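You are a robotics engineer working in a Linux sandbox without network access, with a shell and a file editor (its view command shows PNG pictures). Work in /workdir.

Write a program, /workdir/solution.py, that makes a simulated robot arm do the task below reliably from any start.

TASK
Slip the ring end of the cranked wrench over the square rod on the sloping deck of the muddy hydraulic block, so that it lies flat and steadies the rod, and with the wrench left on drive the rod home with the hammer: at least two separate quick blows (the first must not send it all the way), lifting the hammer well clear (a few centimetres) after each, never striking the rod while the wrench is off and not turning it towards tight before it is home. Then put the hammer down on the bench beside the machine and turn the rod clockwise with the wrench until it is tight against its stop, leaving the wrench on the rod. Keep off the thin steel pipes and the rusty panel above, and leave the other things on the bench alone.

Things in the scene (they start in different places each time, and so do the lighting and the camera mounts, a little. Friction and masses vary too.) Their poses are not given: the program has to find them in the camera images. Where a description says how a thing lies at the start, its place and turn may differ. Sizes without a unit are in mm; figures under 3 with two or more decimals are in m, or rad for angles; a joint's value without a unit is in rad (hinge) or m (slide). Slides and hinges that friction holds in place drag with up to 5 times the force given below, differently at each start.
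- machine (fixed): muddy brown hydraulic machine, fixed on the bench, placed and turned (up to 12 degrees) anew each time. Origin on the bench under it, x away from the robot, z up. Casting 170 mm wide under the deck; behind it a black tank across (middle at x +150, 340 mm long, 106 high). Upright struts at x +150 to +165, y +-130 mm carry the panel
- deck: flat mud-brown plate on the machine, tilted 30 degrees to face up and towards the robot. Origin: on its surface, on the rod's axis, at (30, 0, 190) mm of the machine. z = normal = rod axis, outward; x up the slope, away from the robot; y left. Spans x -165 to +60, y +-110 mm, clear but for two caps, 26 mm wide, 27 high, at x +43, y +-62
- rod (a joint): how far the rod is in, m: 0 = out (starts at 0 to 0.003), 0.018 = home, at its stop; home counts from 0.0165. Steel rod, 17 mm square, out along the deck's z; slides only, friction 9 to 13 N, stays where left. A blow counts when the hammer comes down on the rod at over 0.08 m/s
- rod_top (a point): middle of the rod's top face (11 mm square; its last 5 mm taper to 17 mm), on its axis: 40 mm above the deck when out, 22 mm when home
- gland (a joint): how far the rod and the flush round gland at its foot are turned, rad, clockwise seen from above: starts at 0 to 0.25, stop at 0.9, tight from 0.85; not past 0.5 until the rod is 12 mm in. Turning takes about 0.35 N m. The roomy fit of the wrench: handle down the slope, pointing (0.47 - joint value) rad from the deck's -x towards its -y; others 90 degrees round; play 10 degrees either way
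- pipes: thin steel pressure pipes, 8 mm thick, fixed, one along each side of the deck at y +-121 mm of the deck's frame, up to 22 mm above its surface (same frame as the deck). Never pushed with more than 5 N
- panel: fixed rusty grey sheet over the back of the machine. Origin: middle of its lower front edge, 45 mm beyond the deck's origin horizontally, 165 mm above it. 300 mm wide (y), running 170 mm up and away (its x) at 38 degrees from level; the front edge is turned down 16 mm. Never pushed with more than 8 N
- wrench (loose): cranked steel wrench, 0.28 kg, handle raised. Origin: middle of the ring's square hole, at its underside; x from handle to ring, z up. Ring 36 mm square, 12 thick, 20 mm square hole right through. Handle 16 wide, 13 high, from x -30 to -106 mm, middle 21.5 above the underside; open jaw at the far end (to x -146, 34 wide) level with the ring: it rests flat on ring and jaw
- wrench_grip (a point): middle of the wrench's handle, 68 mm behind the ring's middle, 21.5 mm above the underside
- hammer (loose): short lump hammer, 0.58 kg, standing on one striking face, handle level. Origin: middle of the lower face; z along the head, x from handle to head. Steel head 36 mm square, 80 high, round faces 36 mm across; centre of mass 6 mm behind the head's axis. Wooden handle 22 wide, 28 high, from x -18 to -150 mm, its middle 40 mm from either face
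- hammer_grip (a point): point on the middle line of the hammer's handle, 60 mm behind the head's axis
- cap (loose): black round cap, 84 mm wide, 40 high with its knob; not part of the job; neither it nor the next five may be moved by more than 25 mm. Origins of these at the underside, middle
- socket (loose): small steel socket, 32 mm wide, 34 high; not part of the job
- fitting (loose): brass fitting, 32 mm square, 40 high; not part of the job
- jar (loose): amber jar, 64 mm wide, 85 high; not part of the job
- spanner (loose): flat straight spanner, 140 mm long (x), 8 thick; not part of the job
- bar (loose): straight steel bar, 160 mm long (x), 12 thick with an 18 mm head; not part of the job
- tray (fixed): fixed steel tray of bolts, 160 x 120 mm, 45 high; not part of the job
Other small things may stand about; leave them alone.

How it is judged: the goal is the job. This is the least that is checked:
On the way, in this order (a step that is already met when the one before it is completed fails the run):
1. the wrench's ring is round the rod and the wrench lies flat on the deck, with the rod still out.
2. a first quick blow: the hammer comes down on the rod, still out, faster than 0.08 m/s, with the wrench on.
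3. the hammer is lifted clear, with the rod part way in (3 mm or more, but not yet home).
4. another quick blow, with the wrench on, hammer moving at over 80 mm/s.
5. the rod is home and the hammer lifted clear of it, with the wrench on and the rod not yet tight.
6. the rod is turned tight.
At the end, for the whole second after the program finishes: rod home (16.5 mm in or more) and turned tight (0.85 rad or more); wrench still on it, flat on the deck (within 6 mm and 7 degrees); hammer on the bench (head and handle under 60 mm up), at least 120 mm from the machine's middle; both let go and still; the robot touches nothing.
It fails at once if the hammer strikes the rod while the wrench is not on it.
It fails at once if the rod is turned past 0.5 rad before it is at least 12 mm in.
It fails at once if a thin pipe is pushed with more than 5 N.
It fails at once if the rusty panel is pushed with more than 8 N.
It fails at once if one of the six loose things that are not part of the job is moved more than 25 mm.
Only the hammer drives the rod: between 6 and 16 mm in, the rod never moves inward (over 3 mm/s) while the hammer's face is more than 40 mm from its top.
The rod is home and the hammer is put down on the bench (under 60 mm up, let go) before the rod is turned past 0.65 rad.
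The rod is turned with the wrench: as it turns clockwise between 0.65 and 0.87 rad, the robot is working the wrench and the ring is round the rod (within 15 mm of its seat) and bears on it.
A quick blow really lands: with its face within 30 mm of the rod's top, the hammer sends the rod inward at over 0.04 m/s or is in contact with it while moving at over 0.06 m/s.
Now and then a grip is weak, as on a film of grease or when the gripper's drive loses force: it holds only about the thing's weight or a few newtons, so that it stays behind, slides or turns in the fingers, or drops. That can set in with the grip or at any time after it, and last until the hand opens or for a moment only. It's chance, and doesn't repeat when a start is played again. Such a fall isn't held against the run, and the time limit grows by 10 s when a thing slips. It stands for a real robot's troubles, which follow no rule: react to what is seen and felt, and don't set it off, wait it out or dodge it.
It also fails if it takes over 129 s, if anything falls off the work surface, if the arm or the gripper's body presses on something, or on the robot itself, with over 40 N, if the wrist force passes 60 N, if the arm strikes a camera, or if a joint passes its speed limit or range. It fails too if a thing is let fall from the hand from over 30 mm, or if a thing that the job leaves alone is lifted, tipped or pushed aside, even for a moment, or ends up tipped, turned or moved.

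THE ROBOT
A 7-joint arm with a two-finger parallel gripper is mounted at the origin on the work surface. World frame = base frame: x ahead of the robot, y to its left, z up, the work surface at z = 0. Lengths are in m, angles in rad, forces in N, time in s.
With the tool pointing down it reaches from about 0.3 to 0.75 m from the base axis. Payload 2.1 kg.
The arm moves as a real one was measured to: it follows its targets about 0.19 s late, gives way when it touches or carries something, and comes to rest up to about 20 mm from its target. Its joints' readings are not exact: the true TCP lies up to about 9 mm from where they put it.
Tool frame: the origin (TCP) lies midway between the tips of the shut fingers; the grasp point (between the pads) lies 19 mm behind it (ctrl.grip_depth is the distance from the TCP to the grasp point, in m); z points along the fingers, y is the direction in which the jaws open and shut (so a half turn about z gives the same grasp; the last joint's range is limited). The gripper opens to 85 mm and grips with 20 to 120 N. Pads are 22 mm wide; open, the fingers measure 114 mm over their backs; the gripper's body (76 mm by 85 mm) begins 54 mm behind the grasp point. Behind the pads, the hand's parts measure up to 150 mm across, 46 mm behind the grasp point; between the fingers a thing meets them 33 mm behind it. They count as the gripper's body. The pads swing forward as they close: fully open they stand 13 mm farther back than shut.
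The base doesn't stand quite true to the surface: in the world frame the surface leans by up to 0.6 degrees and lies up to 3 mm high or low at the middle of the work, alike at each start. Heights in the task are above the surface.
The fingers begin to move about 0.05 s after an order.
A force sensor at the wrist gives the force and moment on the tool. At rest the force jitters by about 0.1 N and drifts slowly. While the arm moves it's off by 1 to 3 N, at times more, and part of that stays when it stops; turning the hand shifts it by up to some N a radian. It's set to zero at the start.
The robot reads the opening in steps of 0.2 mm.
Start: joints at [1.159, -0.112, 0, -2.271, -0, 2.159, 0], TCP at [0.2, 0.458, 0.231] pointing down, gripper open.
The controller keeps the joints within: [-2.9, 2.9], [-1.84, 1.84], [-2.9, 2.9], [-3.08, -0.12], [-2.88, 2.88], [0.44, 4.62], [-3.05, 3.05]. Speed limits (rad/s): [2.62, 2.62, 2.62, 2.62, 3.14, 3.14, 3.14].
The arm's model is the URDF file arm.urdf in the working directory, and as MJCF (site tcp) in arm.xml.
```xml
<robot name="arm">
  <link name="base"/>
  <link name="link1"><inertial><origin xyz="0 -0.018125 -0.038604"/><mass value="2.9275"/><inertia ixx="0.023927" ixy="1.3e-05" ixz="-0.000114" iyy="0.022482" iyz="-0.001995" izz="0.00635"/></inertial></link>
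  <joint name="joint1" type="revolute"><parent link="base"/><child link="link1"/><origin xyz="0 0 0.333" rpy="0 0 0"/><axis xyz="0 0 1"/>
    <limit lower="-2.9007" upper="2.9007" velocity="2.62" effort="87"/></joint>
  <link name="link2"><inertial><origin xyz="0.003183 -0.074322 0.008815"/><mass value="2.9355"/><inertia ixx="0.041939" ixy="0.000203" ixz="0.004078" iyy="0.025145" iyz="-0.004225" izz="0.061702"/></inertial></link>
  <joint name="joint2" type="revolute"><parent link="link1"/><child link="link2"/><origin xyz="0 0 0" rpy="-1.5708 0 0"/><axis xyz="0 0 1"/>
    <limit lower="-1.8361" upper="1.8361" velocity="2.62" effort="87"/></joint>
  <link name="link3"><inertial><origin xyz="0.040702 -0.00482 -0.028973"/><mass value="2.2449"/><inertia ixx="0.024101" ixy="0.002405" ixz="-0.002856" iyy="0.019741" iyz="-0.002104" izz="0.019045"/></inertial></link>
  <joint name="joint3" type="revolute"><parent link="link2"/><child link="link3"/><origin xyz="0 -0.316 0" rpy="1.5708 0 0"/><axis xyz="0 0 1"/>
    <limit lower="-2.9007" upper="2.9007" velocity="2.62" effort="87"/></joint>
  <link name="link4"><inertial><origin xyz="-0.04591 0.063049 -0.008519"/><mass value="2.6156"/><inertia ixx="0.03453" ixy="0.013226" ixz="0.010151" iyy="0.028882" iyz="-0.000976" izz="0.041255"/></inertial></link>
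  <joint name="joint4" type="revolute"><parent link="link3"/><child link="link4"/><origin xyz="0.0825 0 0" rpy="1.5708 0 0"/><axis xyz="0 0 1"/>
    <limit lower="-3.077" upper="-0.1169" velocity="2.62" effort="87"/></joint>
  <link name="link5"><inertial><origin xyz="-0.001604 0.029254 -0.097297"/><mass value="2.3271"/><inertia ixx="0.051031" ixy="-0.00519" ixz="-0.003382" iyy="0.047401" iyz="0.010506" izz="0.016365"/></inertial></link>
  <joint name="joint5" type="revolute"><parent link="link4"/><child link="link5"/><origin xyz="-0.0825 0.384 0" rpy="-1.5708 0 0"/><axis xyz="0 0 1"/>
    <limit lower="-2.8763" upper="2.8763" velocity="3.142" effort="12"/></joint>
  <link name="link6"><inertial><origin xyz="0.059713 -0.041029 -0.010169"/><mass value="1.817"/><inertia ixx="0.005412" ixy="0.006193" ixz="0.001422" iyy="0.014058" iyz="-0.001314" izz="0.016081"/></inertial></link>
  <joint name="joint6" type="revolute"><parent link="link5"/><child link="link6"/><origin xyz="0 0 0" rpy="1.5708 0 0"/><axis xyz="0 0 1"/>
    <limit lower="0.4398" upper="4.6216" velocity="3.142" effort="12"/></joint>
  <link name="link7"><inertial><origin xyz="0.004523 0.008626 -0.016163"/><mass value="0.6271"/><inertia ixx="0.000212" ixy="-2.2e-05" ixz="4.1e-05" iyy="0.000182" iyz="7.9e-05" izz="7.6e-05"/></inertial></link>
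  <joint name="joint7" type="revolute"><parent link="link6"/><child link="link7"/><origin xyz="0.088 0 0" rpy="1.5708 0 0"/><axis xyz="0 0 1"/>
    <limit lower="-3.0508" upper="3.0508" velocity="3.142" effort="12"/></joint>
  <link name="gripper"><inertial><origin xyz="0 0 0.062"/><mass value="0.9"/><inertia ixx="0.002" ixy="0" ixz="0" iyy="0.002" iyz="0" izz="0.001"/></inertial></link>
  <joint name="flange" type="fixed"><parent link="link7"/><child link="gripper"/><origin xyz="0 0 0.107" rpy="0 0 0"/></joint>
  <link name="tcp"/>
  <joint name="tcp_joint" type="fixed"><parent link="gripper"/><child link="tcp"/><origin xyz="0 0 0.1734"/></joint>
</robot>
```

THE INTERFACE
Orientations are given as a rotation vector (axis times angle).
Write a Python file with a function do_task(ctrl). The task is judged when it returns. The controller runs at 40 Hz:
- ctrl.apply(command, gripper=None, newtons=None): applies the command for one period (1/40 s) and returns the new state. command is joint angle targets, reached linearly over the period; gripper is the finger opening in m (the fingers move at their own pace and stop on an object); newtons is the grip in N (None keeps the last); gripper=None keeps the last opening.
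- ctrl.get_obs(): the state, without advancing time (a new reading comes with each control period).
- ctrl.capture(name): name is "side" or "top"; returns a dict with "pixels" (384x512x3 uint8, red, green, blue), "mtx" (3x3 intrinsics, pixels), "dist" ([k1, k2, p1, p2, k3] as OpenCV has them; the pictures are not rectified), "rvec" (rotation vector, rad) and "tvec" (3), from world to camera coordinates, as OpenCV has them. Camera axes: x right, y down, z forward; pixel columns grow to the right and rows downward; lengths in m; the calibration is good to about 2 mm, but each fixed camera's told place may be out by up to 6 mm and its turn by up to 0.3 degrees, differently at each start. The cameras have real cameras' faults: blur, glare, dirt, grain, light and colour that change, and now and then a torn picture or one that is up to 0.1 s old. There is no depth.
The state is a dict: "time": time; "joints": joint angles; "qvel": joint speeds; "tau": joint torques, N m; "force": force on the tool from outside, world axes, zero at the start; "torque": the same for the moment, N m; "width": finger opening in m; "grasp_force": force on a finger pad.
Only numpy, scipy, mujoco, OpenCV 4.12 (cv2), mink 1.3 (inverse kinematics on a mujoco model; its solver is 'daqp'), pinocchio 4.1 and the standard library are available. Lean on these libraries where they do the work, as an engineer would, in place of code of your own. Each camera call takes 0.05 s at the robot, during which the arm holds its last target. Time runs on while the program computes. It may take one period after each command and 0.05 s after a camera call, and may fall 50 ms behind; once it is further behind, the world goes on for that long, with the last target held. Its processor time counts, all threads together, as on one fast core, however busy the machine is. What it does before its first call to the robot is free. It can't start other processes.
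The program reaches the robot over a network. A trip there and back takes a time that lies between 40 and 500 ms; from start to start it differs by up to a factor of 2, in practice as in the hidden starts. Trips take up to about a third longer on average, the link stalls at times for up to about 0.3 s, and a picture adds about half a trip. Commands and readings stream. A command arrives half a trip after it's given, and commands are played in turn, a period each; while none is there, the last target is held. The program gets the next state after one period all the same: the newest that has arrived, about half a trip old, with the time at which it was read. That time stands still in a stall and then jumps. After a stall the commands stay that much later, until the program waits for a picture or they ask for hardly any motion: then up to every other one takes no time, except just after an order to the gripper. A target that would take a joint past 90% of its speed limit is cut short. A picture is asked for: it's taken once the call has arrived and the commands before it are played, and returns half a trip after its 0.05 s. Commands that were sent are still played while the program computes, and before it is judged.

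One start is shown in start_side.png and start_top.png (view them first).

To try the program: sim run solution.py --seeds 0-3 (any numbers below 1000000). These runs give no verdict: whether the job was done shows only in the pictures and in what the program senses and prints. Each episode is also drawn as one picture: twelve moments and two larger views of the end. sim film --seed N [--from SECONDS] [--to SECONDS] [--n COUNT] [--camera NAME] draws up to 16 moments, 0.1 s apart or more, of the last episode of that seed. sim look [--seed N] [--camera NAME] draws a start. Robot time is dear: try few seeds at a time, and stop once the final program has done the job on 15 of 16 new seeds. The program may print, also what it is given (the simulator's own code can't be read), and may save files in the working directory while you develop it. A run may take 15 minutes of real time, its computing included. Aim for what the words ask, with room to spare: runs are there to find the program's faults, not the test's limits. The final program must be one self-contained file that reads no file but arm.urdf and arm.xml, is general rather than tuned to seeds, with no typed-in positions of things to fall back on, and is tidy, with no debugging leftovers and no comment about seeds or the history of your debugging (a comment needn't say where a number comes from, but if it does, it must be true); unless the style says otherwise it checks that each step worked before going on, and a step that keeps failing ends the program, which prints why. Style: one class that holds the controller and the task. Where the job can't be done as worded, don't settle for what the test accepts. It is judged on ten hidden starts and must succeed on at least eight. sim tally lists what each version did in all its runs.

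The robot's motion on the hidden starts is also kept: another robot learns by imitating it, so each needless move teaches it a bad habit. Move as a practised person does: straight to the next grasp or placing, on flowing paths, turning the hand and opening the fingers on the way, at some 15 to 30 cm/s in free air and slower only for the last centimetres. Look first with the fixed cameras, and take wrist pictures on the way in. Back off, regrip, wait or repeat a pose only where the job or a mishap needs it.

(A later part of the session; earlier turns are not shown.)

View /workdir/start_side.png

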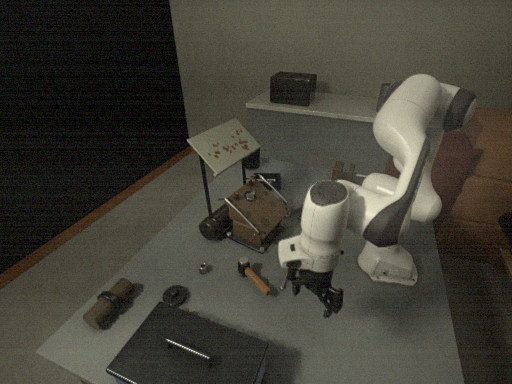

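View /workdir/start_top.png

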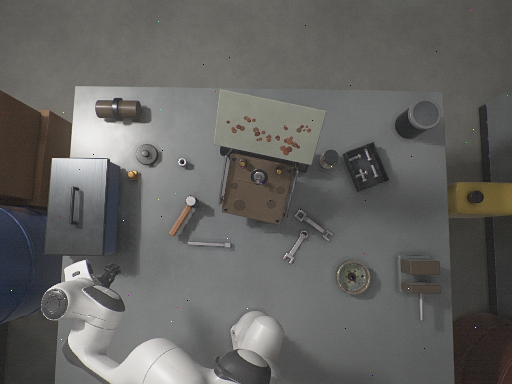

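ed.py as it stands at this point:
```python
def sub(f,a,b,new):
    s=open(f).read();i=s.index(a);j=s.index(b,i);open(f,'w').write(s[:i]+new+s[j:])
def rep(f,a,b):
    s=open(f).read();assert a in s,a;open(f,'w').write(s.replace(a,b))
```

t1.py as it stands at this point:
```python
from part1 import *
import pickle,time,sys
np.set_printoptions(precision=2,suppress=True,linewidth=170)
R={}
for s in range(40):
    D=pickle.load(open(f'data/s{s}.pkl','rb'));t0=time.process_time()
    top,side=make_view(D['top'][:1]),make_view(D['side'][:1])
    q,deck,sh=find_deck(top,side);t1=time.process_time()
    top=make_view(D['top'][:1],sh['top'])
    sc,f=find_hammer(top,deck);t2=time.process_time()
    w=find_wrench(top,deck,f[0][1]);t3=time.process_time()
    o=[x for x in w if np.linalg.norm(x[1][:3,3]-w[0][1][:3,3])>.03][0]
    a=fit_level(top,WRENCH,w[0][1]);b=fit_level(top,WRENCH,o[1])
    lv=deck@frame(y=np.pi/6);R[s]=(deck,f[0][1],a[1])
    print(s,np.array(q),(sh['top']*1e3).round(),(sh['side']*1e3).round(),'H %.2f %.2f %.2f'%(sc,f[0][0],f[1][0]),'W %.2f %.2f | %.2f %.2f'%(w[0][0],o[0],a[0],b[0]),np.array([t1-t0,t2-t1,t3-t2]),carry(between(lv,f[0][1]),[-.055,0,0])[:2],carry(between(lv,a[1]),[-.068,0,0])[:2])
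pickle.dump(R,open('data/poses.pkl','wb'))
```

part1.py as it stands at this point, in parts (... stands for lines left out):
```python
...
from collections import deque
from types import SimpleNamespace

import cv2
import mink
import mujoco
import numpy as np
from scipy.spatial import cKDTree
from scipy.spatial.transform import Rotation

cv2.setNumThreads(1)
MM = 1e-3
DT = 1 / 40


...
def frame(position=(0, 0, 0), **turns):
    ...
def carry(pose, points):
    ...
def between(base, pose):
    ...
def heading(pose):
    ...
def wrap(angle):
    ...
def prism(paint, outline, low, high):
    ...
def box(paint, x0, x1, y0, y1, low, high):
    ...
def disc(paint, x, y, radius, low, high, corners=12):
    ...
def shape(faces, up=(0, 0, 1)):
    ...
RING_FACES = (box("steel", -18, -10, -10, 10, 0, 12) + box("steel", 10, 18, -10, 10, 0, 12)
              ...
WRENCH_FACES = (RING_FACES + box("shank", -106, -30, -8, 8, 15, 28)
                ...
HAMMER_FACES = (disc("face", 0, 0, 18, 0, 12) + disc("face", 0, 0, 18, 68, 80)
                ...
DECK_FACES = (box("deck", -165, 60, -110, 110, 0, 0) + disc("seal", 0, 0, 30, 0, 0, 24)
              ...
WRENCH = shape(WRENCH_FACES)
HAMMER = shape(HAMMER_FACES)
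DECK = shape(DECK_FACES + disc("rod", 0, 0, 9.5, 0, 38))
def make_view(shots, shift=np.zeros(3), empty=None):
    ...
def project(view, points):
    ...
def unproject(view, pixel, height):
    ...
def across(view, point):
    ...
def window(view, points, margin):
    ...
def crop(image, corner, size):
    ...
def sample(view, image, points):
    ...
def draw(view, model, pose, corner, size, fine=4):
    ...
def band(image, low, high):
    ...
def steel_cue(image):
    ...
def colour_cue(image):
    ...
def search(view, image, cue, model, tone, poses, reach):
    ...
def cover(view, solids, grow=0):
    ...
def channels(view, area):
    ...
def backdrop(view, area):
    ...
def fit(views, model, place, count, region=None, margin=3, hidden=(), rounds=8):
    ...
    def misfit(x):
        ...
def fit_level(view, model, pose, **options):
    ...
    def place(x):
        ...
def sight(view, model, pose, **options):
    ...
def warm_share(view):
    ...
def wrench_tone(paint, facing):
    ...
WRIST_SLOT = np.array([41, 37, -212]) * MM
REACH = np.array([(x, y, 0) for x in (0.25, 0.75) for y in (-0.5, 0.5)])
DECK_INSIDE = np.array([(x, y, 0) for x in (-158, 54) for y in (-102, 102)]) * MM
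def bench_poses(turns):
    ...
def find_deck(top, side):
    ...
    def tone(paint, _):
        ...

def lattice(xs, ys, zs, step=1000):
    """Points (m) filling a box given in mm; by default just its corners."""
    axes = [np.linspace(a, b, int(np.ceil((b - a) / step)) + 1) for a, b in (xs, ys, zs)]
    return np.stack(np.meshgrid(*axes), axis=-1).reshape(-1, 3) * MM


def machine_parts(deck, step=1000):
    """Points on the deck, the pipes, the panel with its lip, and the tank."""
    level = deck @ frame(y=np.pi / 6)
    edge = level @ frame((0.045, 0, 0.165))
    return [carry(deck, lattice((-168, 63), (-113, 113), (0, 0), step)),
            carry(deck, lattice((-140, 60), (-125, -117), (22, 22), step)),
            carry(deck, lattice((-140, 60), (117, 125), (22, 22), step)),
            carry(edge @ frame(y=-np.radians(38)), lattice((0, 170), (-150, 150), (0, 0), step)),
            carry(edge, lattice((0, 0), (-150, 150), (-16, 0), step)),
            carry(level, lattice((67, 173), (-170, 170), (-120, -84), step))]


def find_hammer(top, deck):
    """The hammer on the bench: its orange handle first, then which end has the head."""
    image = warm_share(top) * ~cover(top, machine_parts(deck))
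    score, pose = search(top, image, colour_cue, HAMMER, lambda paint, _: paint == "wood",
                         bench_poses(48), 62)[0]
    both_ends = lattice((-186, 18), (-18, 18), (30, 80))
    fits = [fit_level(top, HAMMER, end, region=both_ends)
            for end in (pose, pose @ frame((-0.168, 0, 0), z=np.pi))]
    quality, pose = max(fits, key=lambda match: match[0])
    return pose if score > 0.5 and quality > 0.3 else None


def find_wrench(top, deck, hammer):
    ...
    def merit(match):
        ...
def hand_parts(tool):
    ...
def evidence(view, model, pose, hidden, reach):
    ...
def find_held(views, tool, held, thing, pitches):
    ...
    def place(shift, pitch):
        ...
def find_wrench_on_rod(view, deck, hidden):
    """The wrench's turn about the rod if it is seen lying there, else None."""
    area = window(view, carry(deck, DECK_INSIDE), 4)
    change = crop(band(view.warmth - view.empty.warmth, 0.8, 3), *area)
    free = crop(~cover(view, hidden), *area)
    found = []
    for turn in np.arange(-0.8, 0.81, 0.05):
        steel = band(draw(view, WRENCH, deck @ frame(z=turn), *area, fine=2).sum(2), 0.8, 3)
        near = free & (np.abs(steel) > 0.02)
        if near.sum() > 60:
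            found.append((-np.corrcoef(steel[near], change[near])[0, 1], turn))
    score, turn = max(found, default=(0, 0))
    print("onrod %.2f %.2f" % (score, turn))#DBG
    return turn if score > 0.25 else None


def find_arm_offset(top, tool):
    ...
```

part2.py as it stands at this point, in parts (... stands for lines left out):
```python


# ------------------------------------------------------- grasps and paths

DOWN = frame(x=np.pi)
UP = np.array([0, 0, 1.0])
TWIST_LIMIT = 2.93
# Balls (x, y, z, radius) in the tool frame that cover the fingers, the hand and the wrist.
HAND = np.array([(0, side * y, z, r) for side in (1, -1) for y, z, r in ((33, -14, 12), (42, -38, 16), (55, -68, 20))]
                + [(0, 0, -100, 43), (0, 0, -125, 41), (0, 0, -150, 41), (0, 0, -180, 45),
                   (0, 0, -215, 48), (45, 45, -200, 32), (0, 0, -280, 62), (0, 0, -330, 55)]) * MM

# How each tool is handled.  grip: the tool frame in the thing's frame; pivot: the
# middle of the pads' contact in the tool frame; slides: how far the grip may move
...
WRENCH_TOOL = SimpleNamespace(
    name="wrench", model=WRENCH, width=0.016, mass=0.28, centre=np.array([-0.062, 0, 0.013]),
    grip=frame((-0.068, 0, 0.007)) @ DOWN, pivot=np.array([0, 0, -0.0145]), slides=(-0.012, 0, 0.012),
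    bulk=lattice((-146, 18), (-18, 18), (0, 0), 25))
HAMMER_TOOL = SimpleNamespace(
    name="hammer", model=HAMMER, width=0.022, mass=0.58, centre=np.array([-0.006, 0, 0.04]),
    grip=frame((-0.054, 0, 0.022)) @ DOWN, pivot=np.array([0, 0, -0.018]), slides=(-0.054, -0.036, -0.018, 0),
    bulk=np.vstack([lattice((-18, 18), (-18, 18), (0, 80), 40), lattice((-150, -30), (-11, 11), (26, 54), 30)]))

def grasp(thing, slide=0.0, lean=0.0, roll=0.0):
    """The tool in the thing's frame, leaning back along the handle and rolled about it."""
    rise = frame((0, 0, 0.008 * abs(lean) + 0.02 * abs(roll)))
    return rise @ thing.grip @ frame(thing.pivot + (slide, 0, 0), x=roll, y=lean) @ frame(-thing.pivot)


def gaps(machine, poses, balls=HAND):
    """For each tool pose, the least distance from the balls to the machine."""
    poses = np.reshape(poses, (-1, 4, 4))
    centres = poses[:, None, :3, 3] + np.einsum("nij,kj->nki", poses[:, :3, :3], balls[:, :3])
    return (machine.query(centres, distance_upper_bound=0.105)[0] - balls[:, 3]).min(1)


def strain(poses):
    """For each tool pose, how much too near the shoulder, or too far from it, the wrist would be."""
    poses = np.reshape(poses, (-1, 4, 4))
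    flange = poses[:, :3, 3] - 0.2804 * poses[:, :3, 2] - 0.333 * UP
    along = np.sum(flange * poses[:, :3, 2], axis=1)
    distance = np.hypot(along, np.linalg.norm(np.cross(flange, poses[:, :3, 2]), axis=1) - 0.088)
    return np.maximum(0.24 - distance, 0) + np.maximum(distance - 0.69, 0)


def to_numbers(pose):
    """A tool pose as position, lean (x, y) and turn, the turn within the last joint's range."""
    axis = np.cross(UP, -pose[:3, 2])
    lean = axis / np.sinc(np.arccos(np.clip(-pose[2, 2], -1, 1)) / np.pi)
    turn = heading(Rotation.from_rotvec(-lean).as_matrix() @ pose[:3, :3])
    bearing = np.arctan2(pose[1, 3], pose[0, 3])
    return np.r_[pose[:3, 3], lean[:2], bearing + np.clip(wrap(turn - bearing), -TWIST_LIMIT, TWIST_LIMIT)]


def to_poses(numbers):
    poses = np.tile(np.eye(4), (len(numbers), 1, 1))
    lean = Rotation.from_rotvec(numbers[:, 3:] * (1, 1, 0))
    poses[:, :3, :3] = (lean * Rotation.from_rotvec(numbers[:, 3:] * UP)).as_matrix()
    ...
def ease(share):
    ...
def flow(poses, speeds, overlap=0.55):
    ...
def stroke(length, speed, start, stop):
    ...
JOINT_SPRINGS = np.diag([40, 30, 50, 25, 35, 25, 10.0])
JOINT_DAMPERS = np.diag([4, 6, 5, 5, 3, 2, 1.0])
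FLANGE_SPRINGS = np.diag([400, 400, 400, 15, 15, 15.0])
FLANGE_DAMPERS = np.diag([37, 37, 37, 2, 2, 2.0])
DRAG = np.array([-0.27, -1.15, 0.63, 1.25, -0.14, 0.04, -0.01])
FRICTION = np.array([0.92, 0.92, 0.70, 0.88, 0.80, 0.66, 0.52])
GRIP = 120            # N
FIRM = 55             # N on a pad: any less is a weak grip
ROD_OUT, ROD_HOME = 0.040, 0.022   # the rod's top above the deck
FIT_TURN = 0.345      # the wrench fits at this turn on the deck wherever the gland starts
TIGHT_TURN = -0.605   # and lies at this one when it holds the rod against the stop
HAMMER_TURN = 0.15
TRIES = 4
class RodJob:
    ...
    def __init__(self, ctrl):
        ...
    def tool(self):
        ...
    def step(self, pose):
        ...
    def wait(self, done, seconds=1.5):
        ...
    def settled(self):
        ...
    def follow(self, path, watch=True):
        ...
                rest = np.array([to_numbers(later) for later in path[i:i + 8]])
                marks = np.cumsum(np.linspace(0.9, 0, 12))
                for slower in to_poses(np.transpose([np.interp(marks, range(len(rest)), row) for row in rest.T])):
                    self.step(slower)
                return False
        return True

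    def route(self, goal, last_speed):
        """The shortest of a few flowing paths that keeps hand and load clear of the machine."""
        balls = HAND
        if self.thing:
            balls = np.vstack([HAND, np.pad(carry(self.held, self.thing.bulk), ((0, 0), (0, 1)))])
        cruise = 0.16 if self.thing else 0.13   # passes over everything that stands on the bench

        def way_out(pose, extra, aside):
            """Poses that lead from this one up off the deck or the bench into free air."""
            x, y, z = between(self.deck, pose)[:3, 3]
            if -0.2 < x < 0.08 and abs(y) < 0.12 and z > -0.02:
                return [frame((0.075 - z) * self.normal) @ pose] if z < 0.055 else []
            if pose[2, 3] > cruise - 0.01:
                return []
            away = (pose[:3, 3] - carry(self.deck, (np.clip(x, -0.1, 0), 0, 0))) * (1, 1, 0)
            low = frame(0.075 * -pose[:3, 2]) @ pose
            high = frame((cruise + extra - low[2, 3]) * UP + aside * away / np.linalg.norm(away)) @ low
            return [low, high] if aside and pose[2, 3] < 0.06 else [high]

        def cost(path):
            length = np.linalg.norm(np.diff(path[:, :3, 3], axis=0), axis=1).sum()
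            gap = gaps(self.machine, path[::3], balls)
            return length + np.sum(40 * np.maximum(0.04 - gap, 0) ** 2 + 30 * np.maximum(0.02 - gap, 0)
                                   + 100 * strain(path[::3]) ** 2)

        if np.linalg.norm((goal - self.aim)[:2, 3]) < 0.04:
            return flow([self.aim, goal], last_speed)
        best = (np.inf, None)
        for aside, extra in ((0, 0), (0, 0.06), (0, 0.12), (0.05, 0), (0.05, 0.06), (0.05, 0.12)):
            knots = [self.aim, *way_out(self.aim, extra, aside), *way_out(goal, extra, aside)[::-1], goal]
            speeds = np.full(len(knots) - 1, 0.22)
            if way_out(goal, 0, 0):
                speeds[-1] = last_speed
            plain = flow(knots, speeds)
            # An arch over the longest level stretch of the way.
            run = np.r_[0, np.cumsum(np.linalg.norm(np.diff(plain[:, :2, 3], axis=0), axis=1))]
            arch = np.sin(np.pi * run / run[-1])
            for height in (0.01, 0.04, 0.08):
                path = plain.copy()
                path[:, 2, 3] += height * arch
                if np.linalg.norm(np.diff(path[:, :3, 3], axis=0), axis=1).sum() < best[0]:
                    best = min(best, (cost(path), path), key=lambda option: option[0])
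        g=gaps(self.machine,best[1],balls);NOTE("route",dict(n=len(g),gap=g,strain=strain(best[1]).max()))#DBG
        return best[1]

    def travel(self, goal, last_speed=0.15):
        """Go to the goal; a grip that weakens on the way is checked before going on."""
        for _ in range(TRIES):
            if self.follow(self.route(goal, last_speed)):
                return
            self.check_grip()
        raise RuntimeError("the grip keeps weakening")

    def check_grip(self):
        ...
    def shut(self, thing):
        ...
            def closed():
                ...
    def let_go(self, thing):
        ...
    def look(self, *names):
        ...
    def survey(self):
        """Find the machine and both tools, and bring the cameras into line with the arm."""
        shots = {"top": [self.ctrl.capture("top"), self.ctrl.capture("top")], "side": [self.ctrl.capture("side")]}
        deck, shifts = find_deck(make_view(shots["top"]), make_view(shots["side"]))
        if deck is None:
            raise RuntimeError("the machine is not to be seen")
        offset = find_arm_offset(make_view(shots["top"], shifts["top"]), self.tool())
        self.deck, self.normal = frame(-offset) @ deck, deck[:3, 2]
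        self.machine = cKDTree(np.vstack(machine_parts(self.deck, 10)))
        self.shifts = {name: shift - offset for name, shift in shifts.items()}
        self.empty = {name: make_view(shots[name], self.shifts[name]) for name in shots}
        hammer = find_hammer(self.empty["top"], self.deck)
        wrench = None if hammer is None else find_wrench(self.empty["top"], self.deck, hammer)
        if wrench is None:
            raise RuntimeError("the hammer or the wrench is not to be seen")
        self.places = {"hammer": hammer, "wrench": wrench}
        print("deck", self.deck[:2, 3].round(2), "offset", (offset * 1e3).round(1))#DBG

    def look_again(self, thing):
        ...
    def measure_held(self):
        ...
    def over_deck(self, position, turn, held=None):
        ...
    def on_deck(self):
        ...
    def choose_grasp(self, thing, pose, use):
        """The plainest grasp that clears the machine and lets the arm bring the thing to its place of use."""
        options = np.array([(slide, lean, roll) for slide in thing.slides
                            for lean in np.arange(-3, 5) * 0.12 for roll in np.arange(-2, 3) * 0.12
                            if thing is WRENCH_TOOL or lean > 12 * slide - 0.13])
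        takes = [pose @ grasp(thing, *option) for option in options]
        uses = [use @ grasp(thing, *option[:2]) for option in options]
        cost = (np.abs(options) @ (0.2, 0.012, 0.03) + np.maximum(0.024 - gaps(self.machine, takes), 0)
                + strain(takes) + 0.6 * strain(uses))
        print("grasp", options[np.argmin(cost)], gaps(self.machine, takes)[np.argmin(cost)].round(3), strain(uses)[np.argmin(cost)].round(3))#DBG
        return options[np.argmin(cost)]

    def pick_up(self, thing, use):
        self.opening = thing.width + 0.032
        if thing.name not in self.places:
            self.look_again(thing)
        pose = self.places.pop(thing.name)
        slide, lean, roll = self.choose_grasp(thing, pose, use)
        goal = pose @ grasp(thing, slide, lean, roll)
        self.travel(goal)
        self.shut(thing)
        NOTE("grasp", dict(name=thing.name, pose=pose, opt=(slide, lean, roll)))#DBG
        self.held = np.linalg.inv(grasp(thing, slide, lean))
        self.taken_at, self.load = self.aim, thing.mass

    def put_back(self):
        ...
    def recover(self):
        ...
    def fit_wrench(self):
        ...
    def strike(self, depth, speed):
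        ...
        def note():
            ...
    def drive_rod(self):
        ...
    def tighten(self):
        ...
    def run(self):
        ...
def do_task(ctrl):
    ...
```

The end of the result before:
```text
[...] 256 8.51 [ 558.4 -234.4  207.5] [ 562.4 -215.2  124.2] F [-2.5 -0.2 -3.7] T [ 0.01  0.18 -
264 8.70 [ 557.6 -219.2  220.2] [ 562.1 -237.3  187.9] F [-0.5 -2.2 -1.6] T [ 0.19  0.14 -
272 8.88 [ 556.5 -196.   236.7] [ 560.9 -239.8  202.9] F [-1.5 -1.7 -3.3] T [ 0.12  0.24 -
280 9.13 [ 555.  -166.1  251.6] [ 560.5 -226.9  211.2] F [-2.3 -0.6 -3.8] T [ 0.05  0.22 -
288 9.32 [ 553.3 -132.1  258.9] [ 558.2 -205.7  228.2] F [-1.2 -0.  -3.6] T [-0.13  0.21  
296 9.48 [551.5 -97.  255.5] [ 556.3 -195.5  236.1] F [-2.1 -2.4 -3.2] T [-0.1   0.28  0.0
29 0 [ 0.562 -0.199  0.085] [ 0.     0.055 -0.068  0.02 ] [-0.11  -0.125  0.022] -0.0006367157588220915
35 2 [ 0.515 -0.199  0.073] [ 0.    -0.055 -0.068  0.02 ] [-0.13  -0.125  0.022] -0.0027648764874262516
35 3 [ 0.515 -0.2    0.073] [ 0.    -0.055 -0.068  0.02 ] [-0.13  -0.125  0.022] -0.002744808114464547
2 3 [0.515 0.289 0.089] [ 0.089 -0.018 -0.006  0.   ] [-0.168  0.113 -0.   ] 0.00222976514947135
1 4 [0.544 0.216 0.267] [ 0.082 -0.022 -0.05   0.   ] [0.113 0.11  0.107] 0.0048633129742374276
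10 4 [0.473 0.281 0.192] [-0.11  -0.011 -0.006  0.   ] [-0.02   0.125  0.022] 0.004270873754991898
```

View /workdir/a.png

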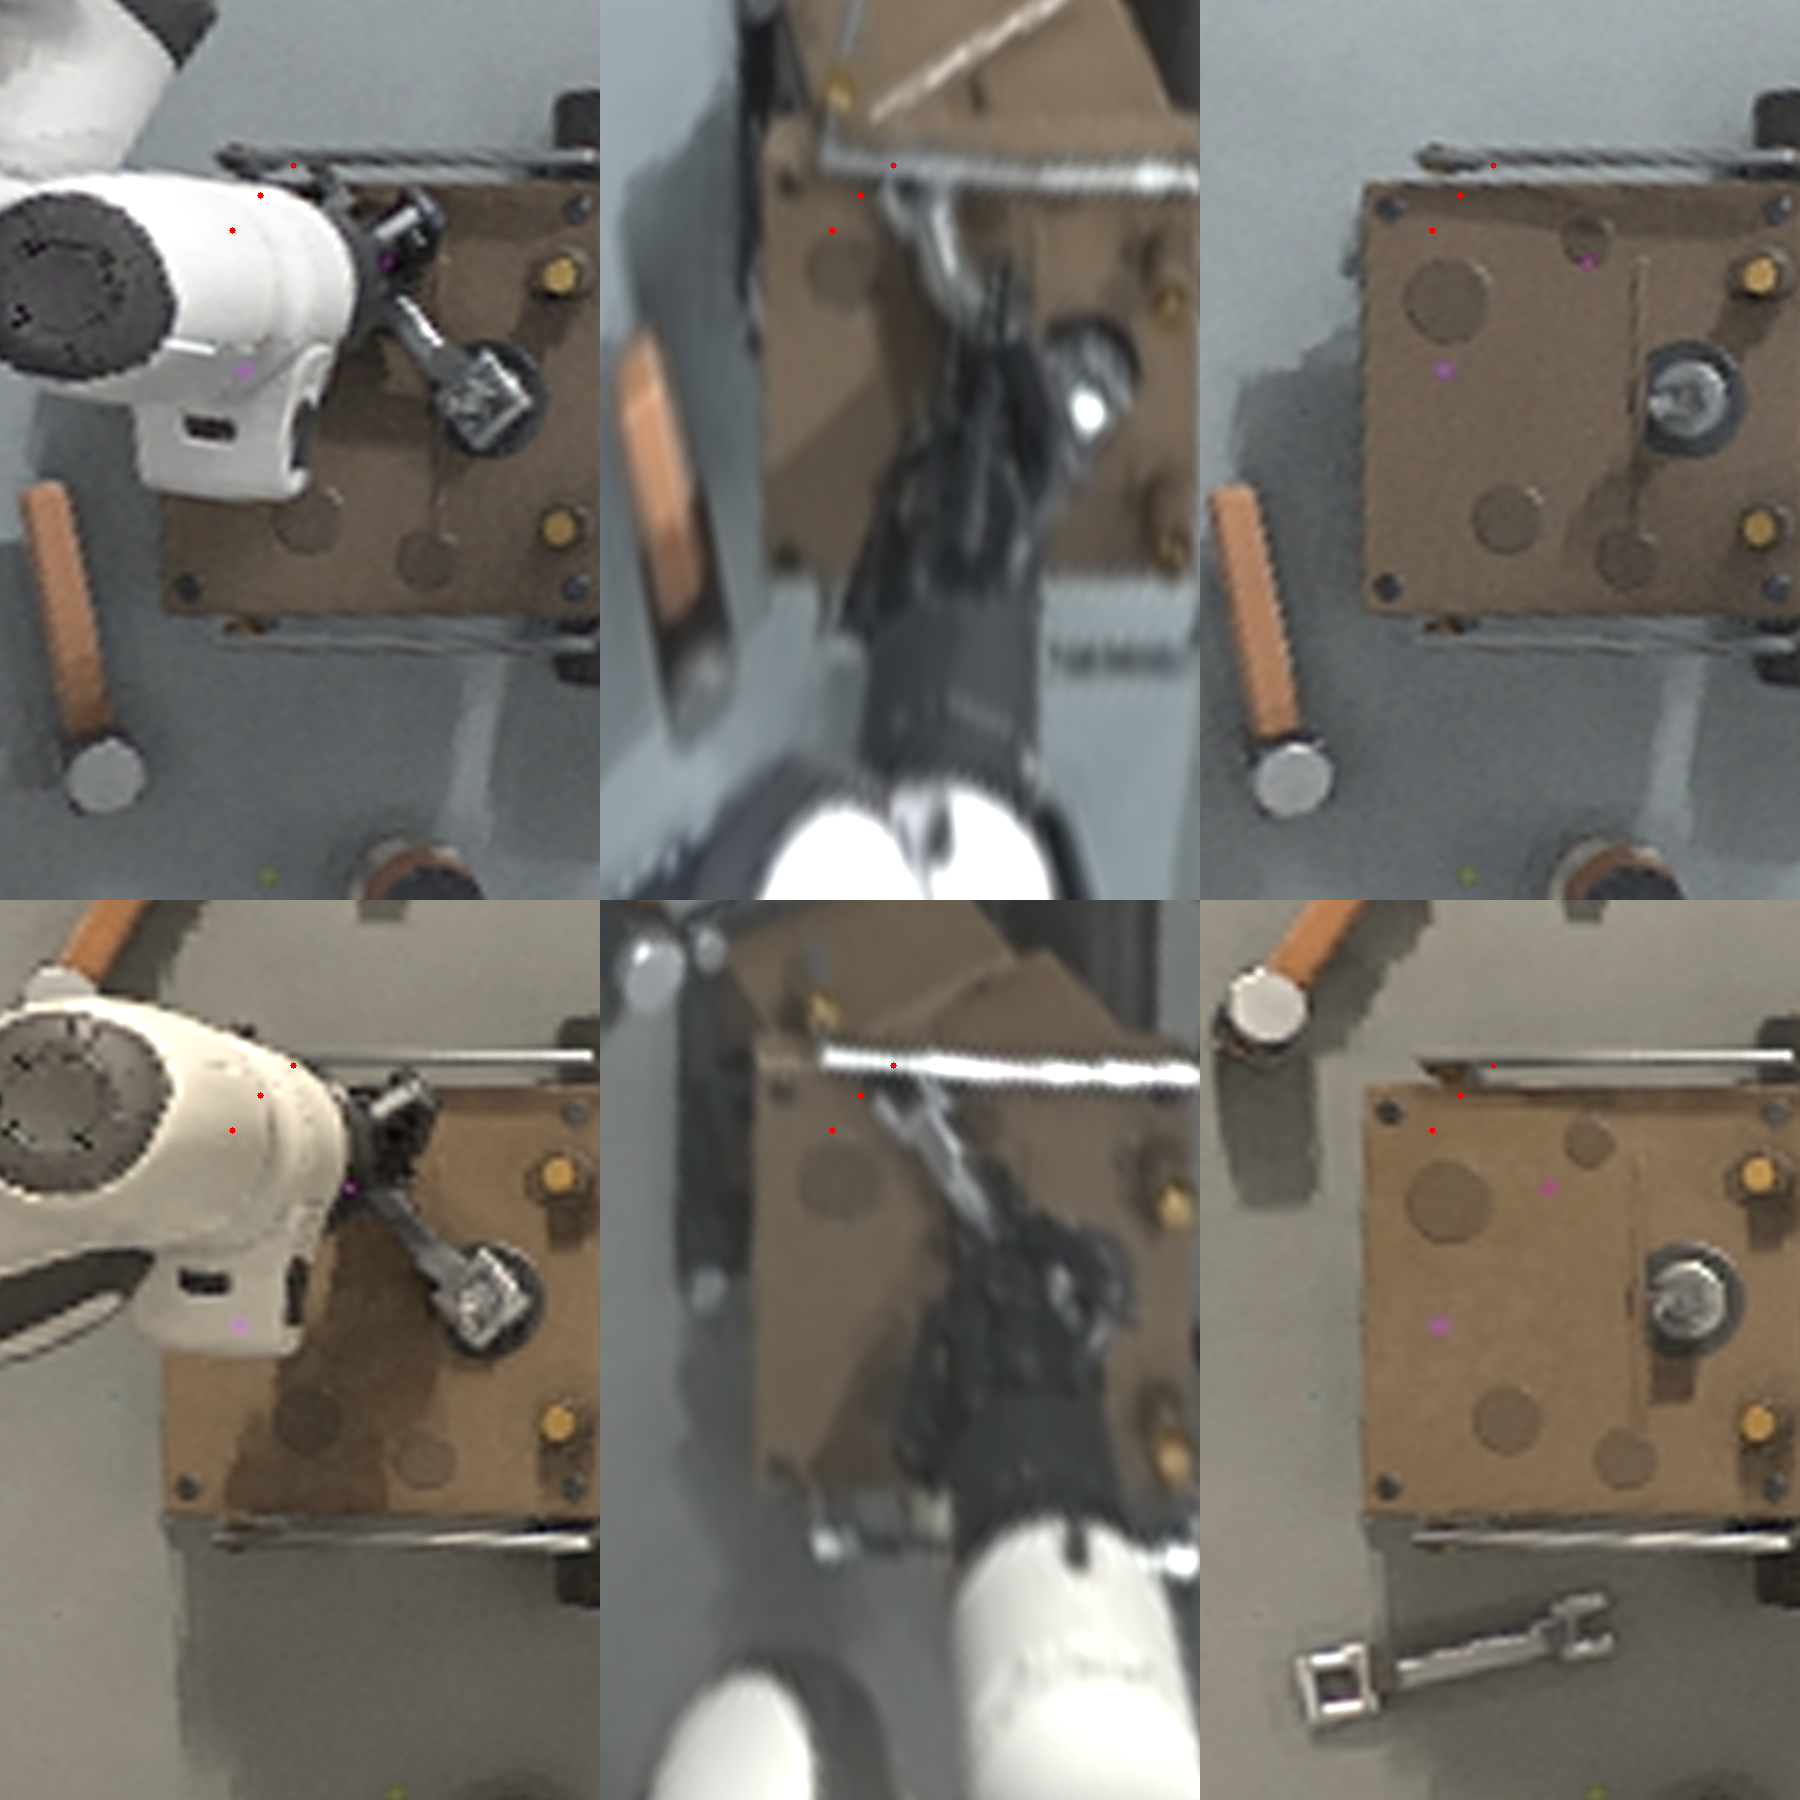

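```bash
cd /workdir; cat > cal.py <<'E'
exec(open('part1.py').read()+open('part2.py').read())
import pickle,glob,sys
from scipy.optimize import least_squares
np.set_printoptions(precision=1,suppress=True,linewidth=170)
exec(open('t5.py').read().split('O=[]')[0].split('linewidth=170)')[1])
m=mujoco.MjModel.from_xml_path('arm.xml');d=mujoco.MjData(m)
def fk(q):
    d.qpos[:]=q;mujoco.mj_kinematics(m,d);T=frame(d.site('tcp').xpos);T[:3,:3]=d.site('tcp').xmat.reshape(3,3);return T
runs=[]
for f in sys.argv[1:]:
    L=pickle.load(open(f,'rb'));S=L['steps'];g=None;R=[]
    for k,i,n in L['notes']:
        if k=='grasp': g=(S[i-1],n)
        if k=='hover' and g and n['weak']==0 and i+1<len(S):
            v=make_view([x[2] for x in L['shots'] if x[1]==i and x[0]=='top'][:1],L['shifts']['top'])
            R.append((n['name'],g[0],g[1]['pose'],S[i],S[i-1]['aim']@S[i+1]['held'],v,blob(v,carry(n['tool'],WRIST_SLOT),7)[0]));g=None
    runs.append((f,R))
def res(x,show=False):
    dq=x[:7];b=x[7:10];slot=np.array([.039+x[10],.039+x[10],-.212+x[11]]);out=[dq/.012,b/[.002,.006,.006],x[10:12]/.004,x[12:13]/3e-4]
    z=lambda p:b[0]+b[1]*(p[0]-.5)+b[2]*p[1]
    F=lambda s:fk(s['joints']+dq-x[12]*s['tau'])
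    for f,R in runs:
        E=[];M=[]
        for nm,sg,P,sh,seen,v,px in R:
            sl=carry(F(sh),slot);sl[2]-=z(sl);M.append((unproject(v,px,sl[2])-sl))
        if not R: continue
        c=np.mean(M,0);out.append(c[:2]/.006)
        for nm,sg,P,sh,seen,v,px in R:
            Pt=frame(-c+UP*z(P[:3,3]))@P;h=between(F(sg),Pt)[:3,3]*(1,0,1);Th=F(sh);p=carry(Th,h)
            e=(seen[:3,3]-(p+c-UP*z(p)))@Th[:3,:3];out.append(e/[.0025,.001,.0015]);E.append(e*1e3)
        if show: print(f,c[:2]*1e3,*E)
    return np.hstack(out)
r=least_squares(res,np.zeros(13),loss='soft_l1',x_scale=1e-3);print(np.std(res(0*r.x)),np.std(r.fun),r.x*1e3,r.x[12],np.sqrt(np.diag(np.linalg.inv(r.jac.T@r.jac)))*1e3);res(r.x,True)
dq=r.x[:7];q0=np.array([1.159,-.1091,0,-2.2716,0,2.1592,0]);print('slot',r.x[10:12]*1e3,'start shift',(fk(q0+dq)-fk(q0))[:3,3]*1e3)
E
python cal.py data/B/r{0,3,4,5,6}.pkl data/C/*.pkl
```

```text
2.494518036141696 1.815381785838411 [  2.1   1.6   7.3  -1.1  13.4  -3.2 -14.5  -3.6  -8.1   1.7   2.5  -3.4   0. ] 4.966333969963203e-05 [ 5.5  6.6  4.9  3.1  6.3  3.8 16.5  2.5  4.8  1.4  0.8  3.1  0.1]
data/B/r0.pkl [-1.9 -0.4] [-4.   0.   0.4] [ 0.4 -1.6 -3.7]
data/B/r3.pkl [-1.   1.1] [-0.1  1.7  1.3] [0.6 5.8 1.1]
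data/B/r4.pkl [-4.2  1.8] [-6.2  0.7 -0.5] [ 2.   0.1 -6.9]
data/B/r5.pkl [-2.7  1.3] [2.7 0.8 2.3] [ 1.7  6.6 -0.2]
data/B/r6.pkl [1.4 2.2] [-3.2  0.9  1. ] [ 4.5 -1.  -6.8]
data/C/r1.pkl [0.7 0.9] [ 1.3  0.1 -0.3] [ 0.1  1.4 -3.4]
data/C/r10.pkl [-1.9  0.2] [-3.3 -1.5  0.5] [-1.8  3.5  0.5]
data/C/r16.pkl [-8.7 -8. ] [ 6.4 -5.1  5.6] [ 5.4 -5.8  1.6]
data/C/r2.pkl [-0.5  0.1] [1.6 1.1 1.9] [ 0.2 -3.1 -0.9]
data/C/r29.pkl [-0.2  3.5] [-4.3 -0.1  1.1] [-2.5 -3.5 -6. ]
data/C/r35.pkl [ 1.8 -1.2] [ 0.3 -0.   0.1] [ 1.2  4.2 -0.9]
data/C/r38.pkl [-0.3  2.5] [5.5 0.4 0.7] [ 0.7 -5.  -3.2]
data/C/r7.pkl [1.1 1.5] [-1.4 -0.4  0.2] [ 0.7 -0.7 -3.7]
slot [ 2.5 -3.4] start shift [-7.1  1.4 -1.6]
```

```bash
cd /workdir; sed -i 's#b/\[.002,.006,.006\]#b/1e-4#; s#x\[12:13\]/3e-4#x[12:13]/1e-6#' cal.py; python cal.py data/B/r{0,3,4,5,6}.pkl data/C/r{1,2,7,10,29,35,38}.pkl | sed -n '1p;$p'
python - <<'E'
from ed import *
f='part1.py'
rep(f,"from scipy.spatial import cKDTree\n","")
sub(f,'def machine_parts','def find_hammer','''def machine_boxes(deck):
    """Boxes (pose, extents in mm) round the deck, pipes, panel and its lip, tank and casting."""
    level = deck @ frame(y=np.pi / 6)
    edge = level @ frame((0.045, 0, 0.165))
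    return [(deck, ((-167, 62), (-112, 112), (-14, 0))),
            (deck, ((-138, 60), (-125, -117), (10, 22))), (deck, ((-138, 60), (117, 125), (10, 22))),
            (deck, ((-138, -120), (-127, 127), (-30, -5))),
            (edge @ frame(y=-np.radians(38)), ((0, 170), (-150, 150), (-2, 2))),
            (edge, ((-2, 2), (-150, 150), (-16, 0))),
            (level, ((67, 173), (-170, 170), (-190, -84))),
            (level, ((-110, 67), (-85, 85), (-190, -80)))]


def machine_parts(deck):
    return [carry(pose, lattice(*extents)) for pose, extents in machine_boxes(deck)]


''')
rep(f,"turn if score > 0.25","turn if score > 0.4")
f='part2.py'
sub(f,'def gaps','def strain','''def gaps(machine, poses, balls=HAND):
    """For each tool pose, the least distance from the balls to the machine's boxes."""
    poses = np.reshape(poses, (-1, 4, 4))
    centres = poses[:, None, :3, 3] + balls[:, :3] @ poses[:, :3, :3].transpose(0, 2, 1)
    distances = []
    for pose, extents in machine:
        local = (centres - pose[:3, 3]) @ pose[:3, :3]
        distances.append(np.linalg.norm(local - np.clip(local, *np.transpose(extents) * MM), axis=2))
    return (np.min(distances, axis=0) - balls[:, 3]).min(1)


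def with_load(thing, held):
    """The hand's balls and those of the thing in it."""
    return np.vstack([HAND, np.pad(carry(held, thing.bulk), ((0, 0), (0, 1)), constant_values=0.004)])


def away_from(deck, pose):
    """The level direction from the nearest part of the deck to the pose."""
    x, y, _ = between(deck @ frame(y=np.pi / 6), pose)[:3, 3]
    away = (pose[:3, 3] - carry(deck, (max(x, -0.13), np.clip(y, -0.07, 0.07), 0))) * (1, 1, 0)
    return away / (np.linalg.norm(away) + 1e-9)


''')
sub(f,'    def route(','    def travel','''    def way_out(self, pose, extra, aside, swerve):
        """Poses that lead from this one, off the deck or the bench, into free air."""
        x, y, z = between(self.deck, pose)[:3, 3]
        if -0.17 < x < 0.08 and abs(y) < 0.12 and z > -0.02:
            return [frame((0.075 - z) * self.normal) @ pose] if z < 0.05 else []
        cruise = 0.16 if self.thing else 0.13   # passes over everything that stands on the bench
        if pose[2, 3] > cruise - 0.01:
            return []
        low = frame(0.045 * -pose[:3, 2]) @ pose
        away = carry(frame(z=swerve), away_from(self.deck, pose))
        high = frame((cruise + extra - low[2, 3]) * UP + aside * away) @ low
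        return [low, high] if aside and pose[2, 3] < 0.06 else [high]

    def route(self, goal, last_speed):
        """The plainest of some flowing paths that keeps hand and load well clear of the machine."""
        if np.linalg.norm((goal - self.aim)[:3, 3]) < 0.06:
            return flow([self.aim, goal], last_speed)
        balls = with_load(self.thing, self.held) if self.thing else HAND
        ends = np.array([self.aim, goal])
        end_gaps = gaps(self.machine, ends, balls)
        best = (np.inf, None)
        for detour, extra, arch, aside, swerve in DETOURS:
            if detour >= best[0]:
                break
            way_in = self.way_out(goal, extra, aside, swerve)[::-1]
            knots = [self.aim, *self.way_out(self.aim, extra, aside, swerve), *way_in, goal]
            path = flow(knots, [SPEED] * (len(knots) - 2) + [last_speed if way_in else SPEED])
            run = np.r_[0, np.cumsum(np.linalg.norm(np.diff(path[:, :2, 3], axis=0), axis=1))]
            path[:, 2, 3] += min(arch, run[-1] / 3) * np.sin(np.pi * run / (run[-1] + 1e-9))
            some = path[::3]
            from_ends = np.linalg.norm(some[:, None, :3, 3] - ends[:, :3, 3], axis=2)
            wanted = np.minimum(0.032, (end_gaps + 0.1 * from_ends).min(1))
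            cost = detour + 25 * max(0, (wanted - gaps(self.machine, some, balls)).max()) + 10 * strain(some).max()
            best = min(best, (cost, path), key=lambda option: option[0])
        g=gaps(self.machine,best[1],balls);NOTE("route",dict(n=len(g),gap=g,strain=strain(best[1]).max()))#DBG
        return best[1]

''')
rep(f,"TWIST_LIMIT = 2.93\n",'''TWIST_LIMIT = 2.93    # rad of the last joint that paths may use
SPEED = 0.22          # m/s in free air
# Ways round the machine, plainest first: (added length, extra height, arch, side step, its swerve).
DETOURS = sorted((extra + arch + aside + 0.02 * abs(swerve), extra, arch, aside, swerve)
                 for extra, arch in ((0, 0.01), (0, 0.05), (0.06, 0.01), (0.06, 0.05), (0.12, 0.02))
                 for aside, swerve in ((0, 0), (0.05, 0), (0.1, 0), (0.1, 0.8), (0.1, -0.8), (0.15, 0)))
''')
rep(f,"cKDTree(np.vstack(machine_parts(self.deck, 10)))","machine_boxes(self.deck)")
sub(f,'        options = np.array([(slide','    def pick_up','''        options = np.array([(slide, lean, roll) for slide in thing.slides
                            for lean in np.arange(-3, 5) * 0.12 for roll in np.arange(-3, 4) * 0.1
                            if thing is WRENCH_TOOL or lean > 12 * slide - 0.13])   # keeps off the hammer's head
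        takes = np.array([pose @ grasp(thing, *option) for option in options])
        uses = [use @ grasp(thing, *option[:2]) for option in options]
        room = np.inf
        for back, up, aside in ((0, 0, 0), (0.025, 0, 0), (0.045, 0.01, 0.005), (0.045, 0.04, 0.02), (0.045, 0.08, 0.04)):
            passing = takes.copy()
            passing[:, :3, 3] += up * UP + aside * away_from(self.deck, pose) - back * takes[:, :3, 2]
            room = np.minimum(room, gaps(self.machine, passing))
        cost = np.abs(options) @ (0.12, 0.01, 0.02) + np.maximum(0.024 - room, 0) + strain(takes) + 0.5 * strain(uses)
        best = np.argmin(cost)
        print("grasp", options[best], room[best].round(3), strain(uses)[best].round(3))#DBG
        if room[best] < 0.004:
            raise RuntimeError(f"the {thing.name} lies too near the machine to be gripped")
        return options[best]

''')
E
cat > plan.py <<'E'
exec(open('part1.py').read()+open('part2.py').read())
import pickle,time,builtins,sys
np.set_printoptions(precision=2,suppress=True,linewidth=190)
NOTE=lambda *a:0;P=builtins.print;print=lambda *a:0
class C:
    def __init__(s): s.q=np.array([1.159,-.1091,0,-2.2716,0,2.1592,0]);s.log=[]
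    def get_obs(s): return dict(joints=s.q,width=.085,grasp_force=100)
    def apply(s,q,*a): s.log.append((q,s.j.arm.q,np.linalg.norm(s.j.arm.data.site('tcp').xpos-s.j.aim[:3,3])));return s.get_obs()
R=pickle.load(open('data/poses.pkl','rb'))
for s,(D,h,w) in R.items():
    c=C();j=c.j=RodJob(c);j.deck,j.normal,j.machine=D,D[:3,2],machine_boxes(D);G=[];T=[];O=[]
    def go(g):
        t=time.process_time();p=j.route(g,.15);T.append(time.process_time()-t);B=with_load(j.thing,j.held) if j.thing else HAND
        l=np.array([between(D,x)[:3,3] for x in p]);m=~((abs(l[:,1])<.1)&(l[:,0]>-.12)&(l[:,2]<.06));G.append(int(min(99,gaps(j.machine,p,B)[m].min()*1e3)));j.follow(p)
    for Th,p,u in ((WRENCH_TOOL,w,D@frame((-.028,.025,.062),z=.345)),(HAMMER_TOOL,h,D@frame((0,0,.085),z=.15))):
        t=time.process_time();o=j.choose_grasp(Th,p,u);tg=time.process_time()-t;O.append(o);g=p@grasp(Th,*o);go(g);j.thing=Th;j.held=np.linalg.inv(grasp(Th,*o[:2]));go(u@grasp(Th,*o[:2]))
        if Th is WRENCH_TOOL: j.follow(flow([j.aim,j.over_deck((0,0,0),.345)],.05))
        else: go(g)
        j.thing=None
    gr=grasp(WRENCH_TOOL,-.008,-.24*(D[0,3]<.55));go(D@frame(z=.25)@gr);j.follow([D@frame(z=.25-1.1*a)@gr for a in stroke(1.1,.7,.3,.5)])
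    cm=np.array([l[0] for l in c.log]);q=np.array([l[1] for l in c.log])
    P(s,*O,G,'t %.2f %.2f'%(max(T),tg),(abs(np.diff(q,axis=0)).max(0)*40).round(1),'q4 %.2f err %.1f'%(q[:,3].min(),max(l[2] for l in c.log)*1e3),len(q)//40)
E
OMP_NUM_THREADS=1 python plan.py
```

```text
2.192095437183695 1.679638848833938 [  1.3   3.8   5.1   0.9  16.3  -3.5 -16.9  -0.   -0.    0.    1.6  -0.9   0. ] 1.7527764440793412e-08 [ 5.5  3.4  5.   2.6  6.8  3.5 17.8  0.1  0.1  0.1  0.8  2.5  0. ]
slot [ 1.6 -0.9] start shift [-6.   1.5 -1.8]
0 [0. 0. 0.] [0.   0.12 0.  ] [99, 54, 26, 9, 9, 26] t 0.03 0.01 [0.9 0.8 0.6 0.5 1.6 0.8 2.2] q4 -2.87 err 0.1 19
1 [0. 0. 0.] [0.   0.12 0.  ] [60, 32, 28, 22, 22, 28] t 0.03 0.01 [1.  0.9 0.8 1.1 0.8 0.9 2.3] q4 -2.89 err 0.1 22
2 [0. 0. 0.] [-0.05  0.12  0.  ] [33, 30, 19, 0, 0, 19] t 0.03 0.01 [1.2 0.8 0.9 1.  1.6 0.9 1.9] q4 -2.90 err 0.1 24
3 [0. 0. 0.] [0. 0. 0.] [66, 55, 39, 42, 42, 39] t 0.00 0.01 [1.  0.8 0.5 0.6 0.7 0.9 1.3] q4 -2.84 err 0.1 20
4 [0. 0. 0.] [0. 0. 0.] [52, 47, 36, 17, 18, 36] t 0.03 0.01 [0.9 0.8 0.6 0.9 1.7 0.7 2.4] q4 -2.72 err 0.1 23
5 [0. 0. 0.] [0. 0. 0.] [84, 38, 46, 23, 23, 46] t 0.03 0.01 [0.7 0.7 0.4 1.  1.  1.  2.3] q4 -2.62 err 0.1 16
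6 [ 0.   -0.24  0.  ] [ 0.   -0.12  0.  ] [99, 37, 29, 35, 35, 28] t 0.01 0.01 [0.8 0.8 0.4 0.9 0.3 0.7 2.1] q4 -2.92 err 0.0 21
7 [0. 0. 0.] [0. 0. 0.] [79, 39, 39, 15, 16, 30] t 0.03 0.01 [2.  1.  1.7 1.2 1.5 0.8 2. ] q4 -2.83 err 0.1 21
8 [0. 0. 0.] [0. 0. 0.] [99, 46, 32, 45, 45, 31] t 0.01 0.02 [1.9 1.  1.6 1.  1.5 0.7 2. ] q4 -2.84 err 0.1 18
9 [0. 0. 0.] [0. 0. 0.] [99, 31, 46, 62, 62, 46] t 0.00 0.02 [0.7 0.7 0.3 0.8 0.8 0.8 1.2] q4 -2.67 err 0.0 18
10 [ 0.   -0.12  0.  ] [ 0.   -0.12  0.  ] [35, 43, 20, 18, 18, 20] t 0.02 0.02 [1.  1.  0.3 1.  0.5 0.9 2. ] q4 -2.91 err 0.0 20
11 [ 0.   -0.12  0.  ] [0. 0. 0.] [29, 29, 41, 41, 41, 43] t 0.02 0.01 [0.6 0.6 0.4 0.3 1.2 0.7 2.2] q4 -2.61 err 0.1 18
12 [0. 0. 0.] [0. 0. 0.] [77, 51, 53, 53, 53, 53] t 0.00 0.02 [1.  0.8 0.7 0.6 1.9 0.6 2.2] q4 -2.81 err 0.1 21
13 [0. 0. 0.] [0. 0. 0.] [35, 36, 59, 58, 58, 59] t 0.01 0.02 [0.9 0.8 0.6 0.8 1.1 0.9 2. ] q4 -2.80 err 0.2 20
14 [0. 0. 0.] [0. 0. 0.] [96, 32, 26, 17, 18, 26] t 0.03 0.02 [0.9 0.8 0.8 1.1 0.7 0.9 2.1] q4 -2.87 err 0.1 21
15 [0. 0. 0.] [0. 0. 0.] [74, 33, 19, 37, 37, 45] t 0.01 0.02 [0.9 1.  0.7 1.1 0.6 0.9 2.2] q4 -2.95 err 0.0 21
16 [-0.01  0.48  0.  ] [0. 0. 0.] [14, 14, 59, 42, 42, 32] t 0.02 0.02 [2.1 1.  2.1 1.2 5.3 1.3 6.9] q4 -2.77 err 0.5 21
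17 [0. 0. 0.] [0. 0. 0.] [99, 35, 36, 43, 43, 35] t 0.00 0.02 [0.7 0.8 0.5 0.7 1.5 0.9 2.2] q4 -2.74 err 0.1 18
18 [0. 0. 0.] [0. 0. 0.] [55, 36, 37, 49, 49, 36] t 0.00 0.01 [0.5 0.7 0.5 0.5 1.5 0.7 2. ] q4 -2.61 err 0.1 18
19 [ 0.   -0.24  0.  ] [0.  0.  0.3] [99, 44, 26, 26, 26, 26] t 0.01 0.02 [0.7 1.1 0.6 0.9 0.7 0.9 0.7] q4 -2.94 err 0.0 16
20 [0. 0. 0.] [0. 0. 0.] [99, 32, 23, 23, 23, 23] t 0.02 0.01 [1.3 0.8 1.  0.6 2.1 0.9 1.9] q4 -2.79 err 0.2 16
21 [0. 0. 0.] [0. 0. 0.] [65, 36, 39, 41, 51, 38] t 0.01 0.02 [1.4 0.9 1.2 1.1 1.5 1.1 2.4] q4 -2.81 err 0.2 17
22 [0. 0. 0.] [0. 0. 0.] [99, 44, 48, 62, 29, 48] t 0.00 0.02 [0.7 0.8 0.3 0.8 0.6 0.8 2.3] q4 -2.74 err 0.1 18
23 [0. 0. 0.] [0. 0. 0.] [62, 38, 54, 48, 48, 54] t 0.00 0.02 [1.  0.7 0.3 0.8 1.  0.6 2.1] q4 -2.81 err 0.1 23
24 [0. 0. 0.] [0. 0. 0.] [73, 49, 41, 31, 31, 42] t 0.00 0.01 [0.9 0.8 0.3 0.7 0.5 0.8 1.8] q4 -2.85 err 0.1 19
25 [ 0.   -0.12  0.  ] [0. 0. 0.] [35, 34, 34, 36, 41, 34] t 0.01 0.01 [0.9 0.9 0.4 0.7 0.4 0.8 1.9] q4 -2.91 err 0.0 21
26 [0. 0. 0.] [0. 0. 0.] [93, 35, 59, 56, 56, 59] t 0.00 0.01 [0.8 0.8 0.5 1.  0.4 1.1 2.2] q4 -2.87 err 0.1 21
27 [0. 0. 0.] [0. 0. 0.] [44, 39, 47, 47, 47, 47] t 0.01 0.02 [0.8 0.8 0.4 0.8 1.5 0.8 2. ] q4 -2.70 err 0.1 20
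28 [0. 0. 0.] [0. 0. 0.] [40, 35, 32, 32, 32, 32] t 0.01 0.01 [1.1 0.8 0.8 0.8 1.2 0.8 2. ] q4 -2.82 err 0.1 21
29 [-0.01  0.48 -0.3 ] [0.   0.12 0.  ] [24, 17, 25, 25, 25, 25] t 0.03 0.01 [4.4 1.3 3.7 1.7 8.8 1.6 9.9] q4 -2.67 err 4.2 24
30 [ 0.   -0.12  0.  ] [0. 0. 0.] [99, 31, 38, 38, 37, 38] t 0.01 0.01 [0.6 1.  0.2 0.5 0.3 0.9 2.1] q4 -2.90 err 0.0 23
31 [0. 0. 0.] [0. 0. 0.] [99, 40, 29, 36, 36, 30] t 0.00 0.01 [1.  0.7 0.4 0.6 1.1 0.7 1.5] q4 -2.88 err 0.0 19
32 [ 0.   -0.12  0.  ] [0. 0. 0.] [99, 39, 20, 30, 31, 37] t 0.01 0.01 [0.7 1.  0.3 1.1 0.4 0.9 1.3] q4 -2.90 err 0.0 17
33 [0. 0. 0.] [0. 0. 0.] [42, 37, 39, 39, 39, 39] t 0.01 0.01 [0.8 1.  0.5 1.3 0.5 1.1 2.1] q4 -2.91 err 0.0 23
34 [ 0.   -0.12  0.  ] [0. 0. 0.] [99, 31, 50, 47, 47, 48] t 0.00 0.01 [0.6 1.  0.2 1.  0.3 0.9 1.9] q4 -2.93 err 0.0 19
35 [0. 0. 0.] [ 0.   -0.12  0.3 ] [99, 32, 7, 7, 7, 7] t 0.01 0.01 [0.6 0.7 0.5 0.4 1.3 0.8 2.2] q4 -2.65 err 0.1 17
36 [0. 0. 0.] [0. 0. 0.] [99, 52, 29, 29, 29, 29] t 0.01 0.02 [1.  0.8 0.3 1.2 0.4 1.2 2.2] q4 -2.79 err 0.0 21
37 [0. 0. 0.] [0. 0. 0.] [40, 34, 43, 36, 36, 44] t 0.01 0.01 [1.7 0.8 1.4 0.8 1.5 0.7 2.3] q4 -2.88 err 0.2 23
38 [ 0.   -0.24  0.  ] [0. 0. 0.] [99, 30, 25, 38, 38, 25] t 0.01 0.01 [0.9 0.9 0.3 0.9 0.4 0.9 2.4] q4 -2.94 err 0.0 22
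39 [ 0.   -0.24  0.  ] [ 0.   -0.12  0.  ] [99, 47, 32, 32, 32, 34] t 0.01 0.01 [0.5 1.1 0.3 1.  0.4 0.7 1.8] q4 -2.91 err 0.0 18
```

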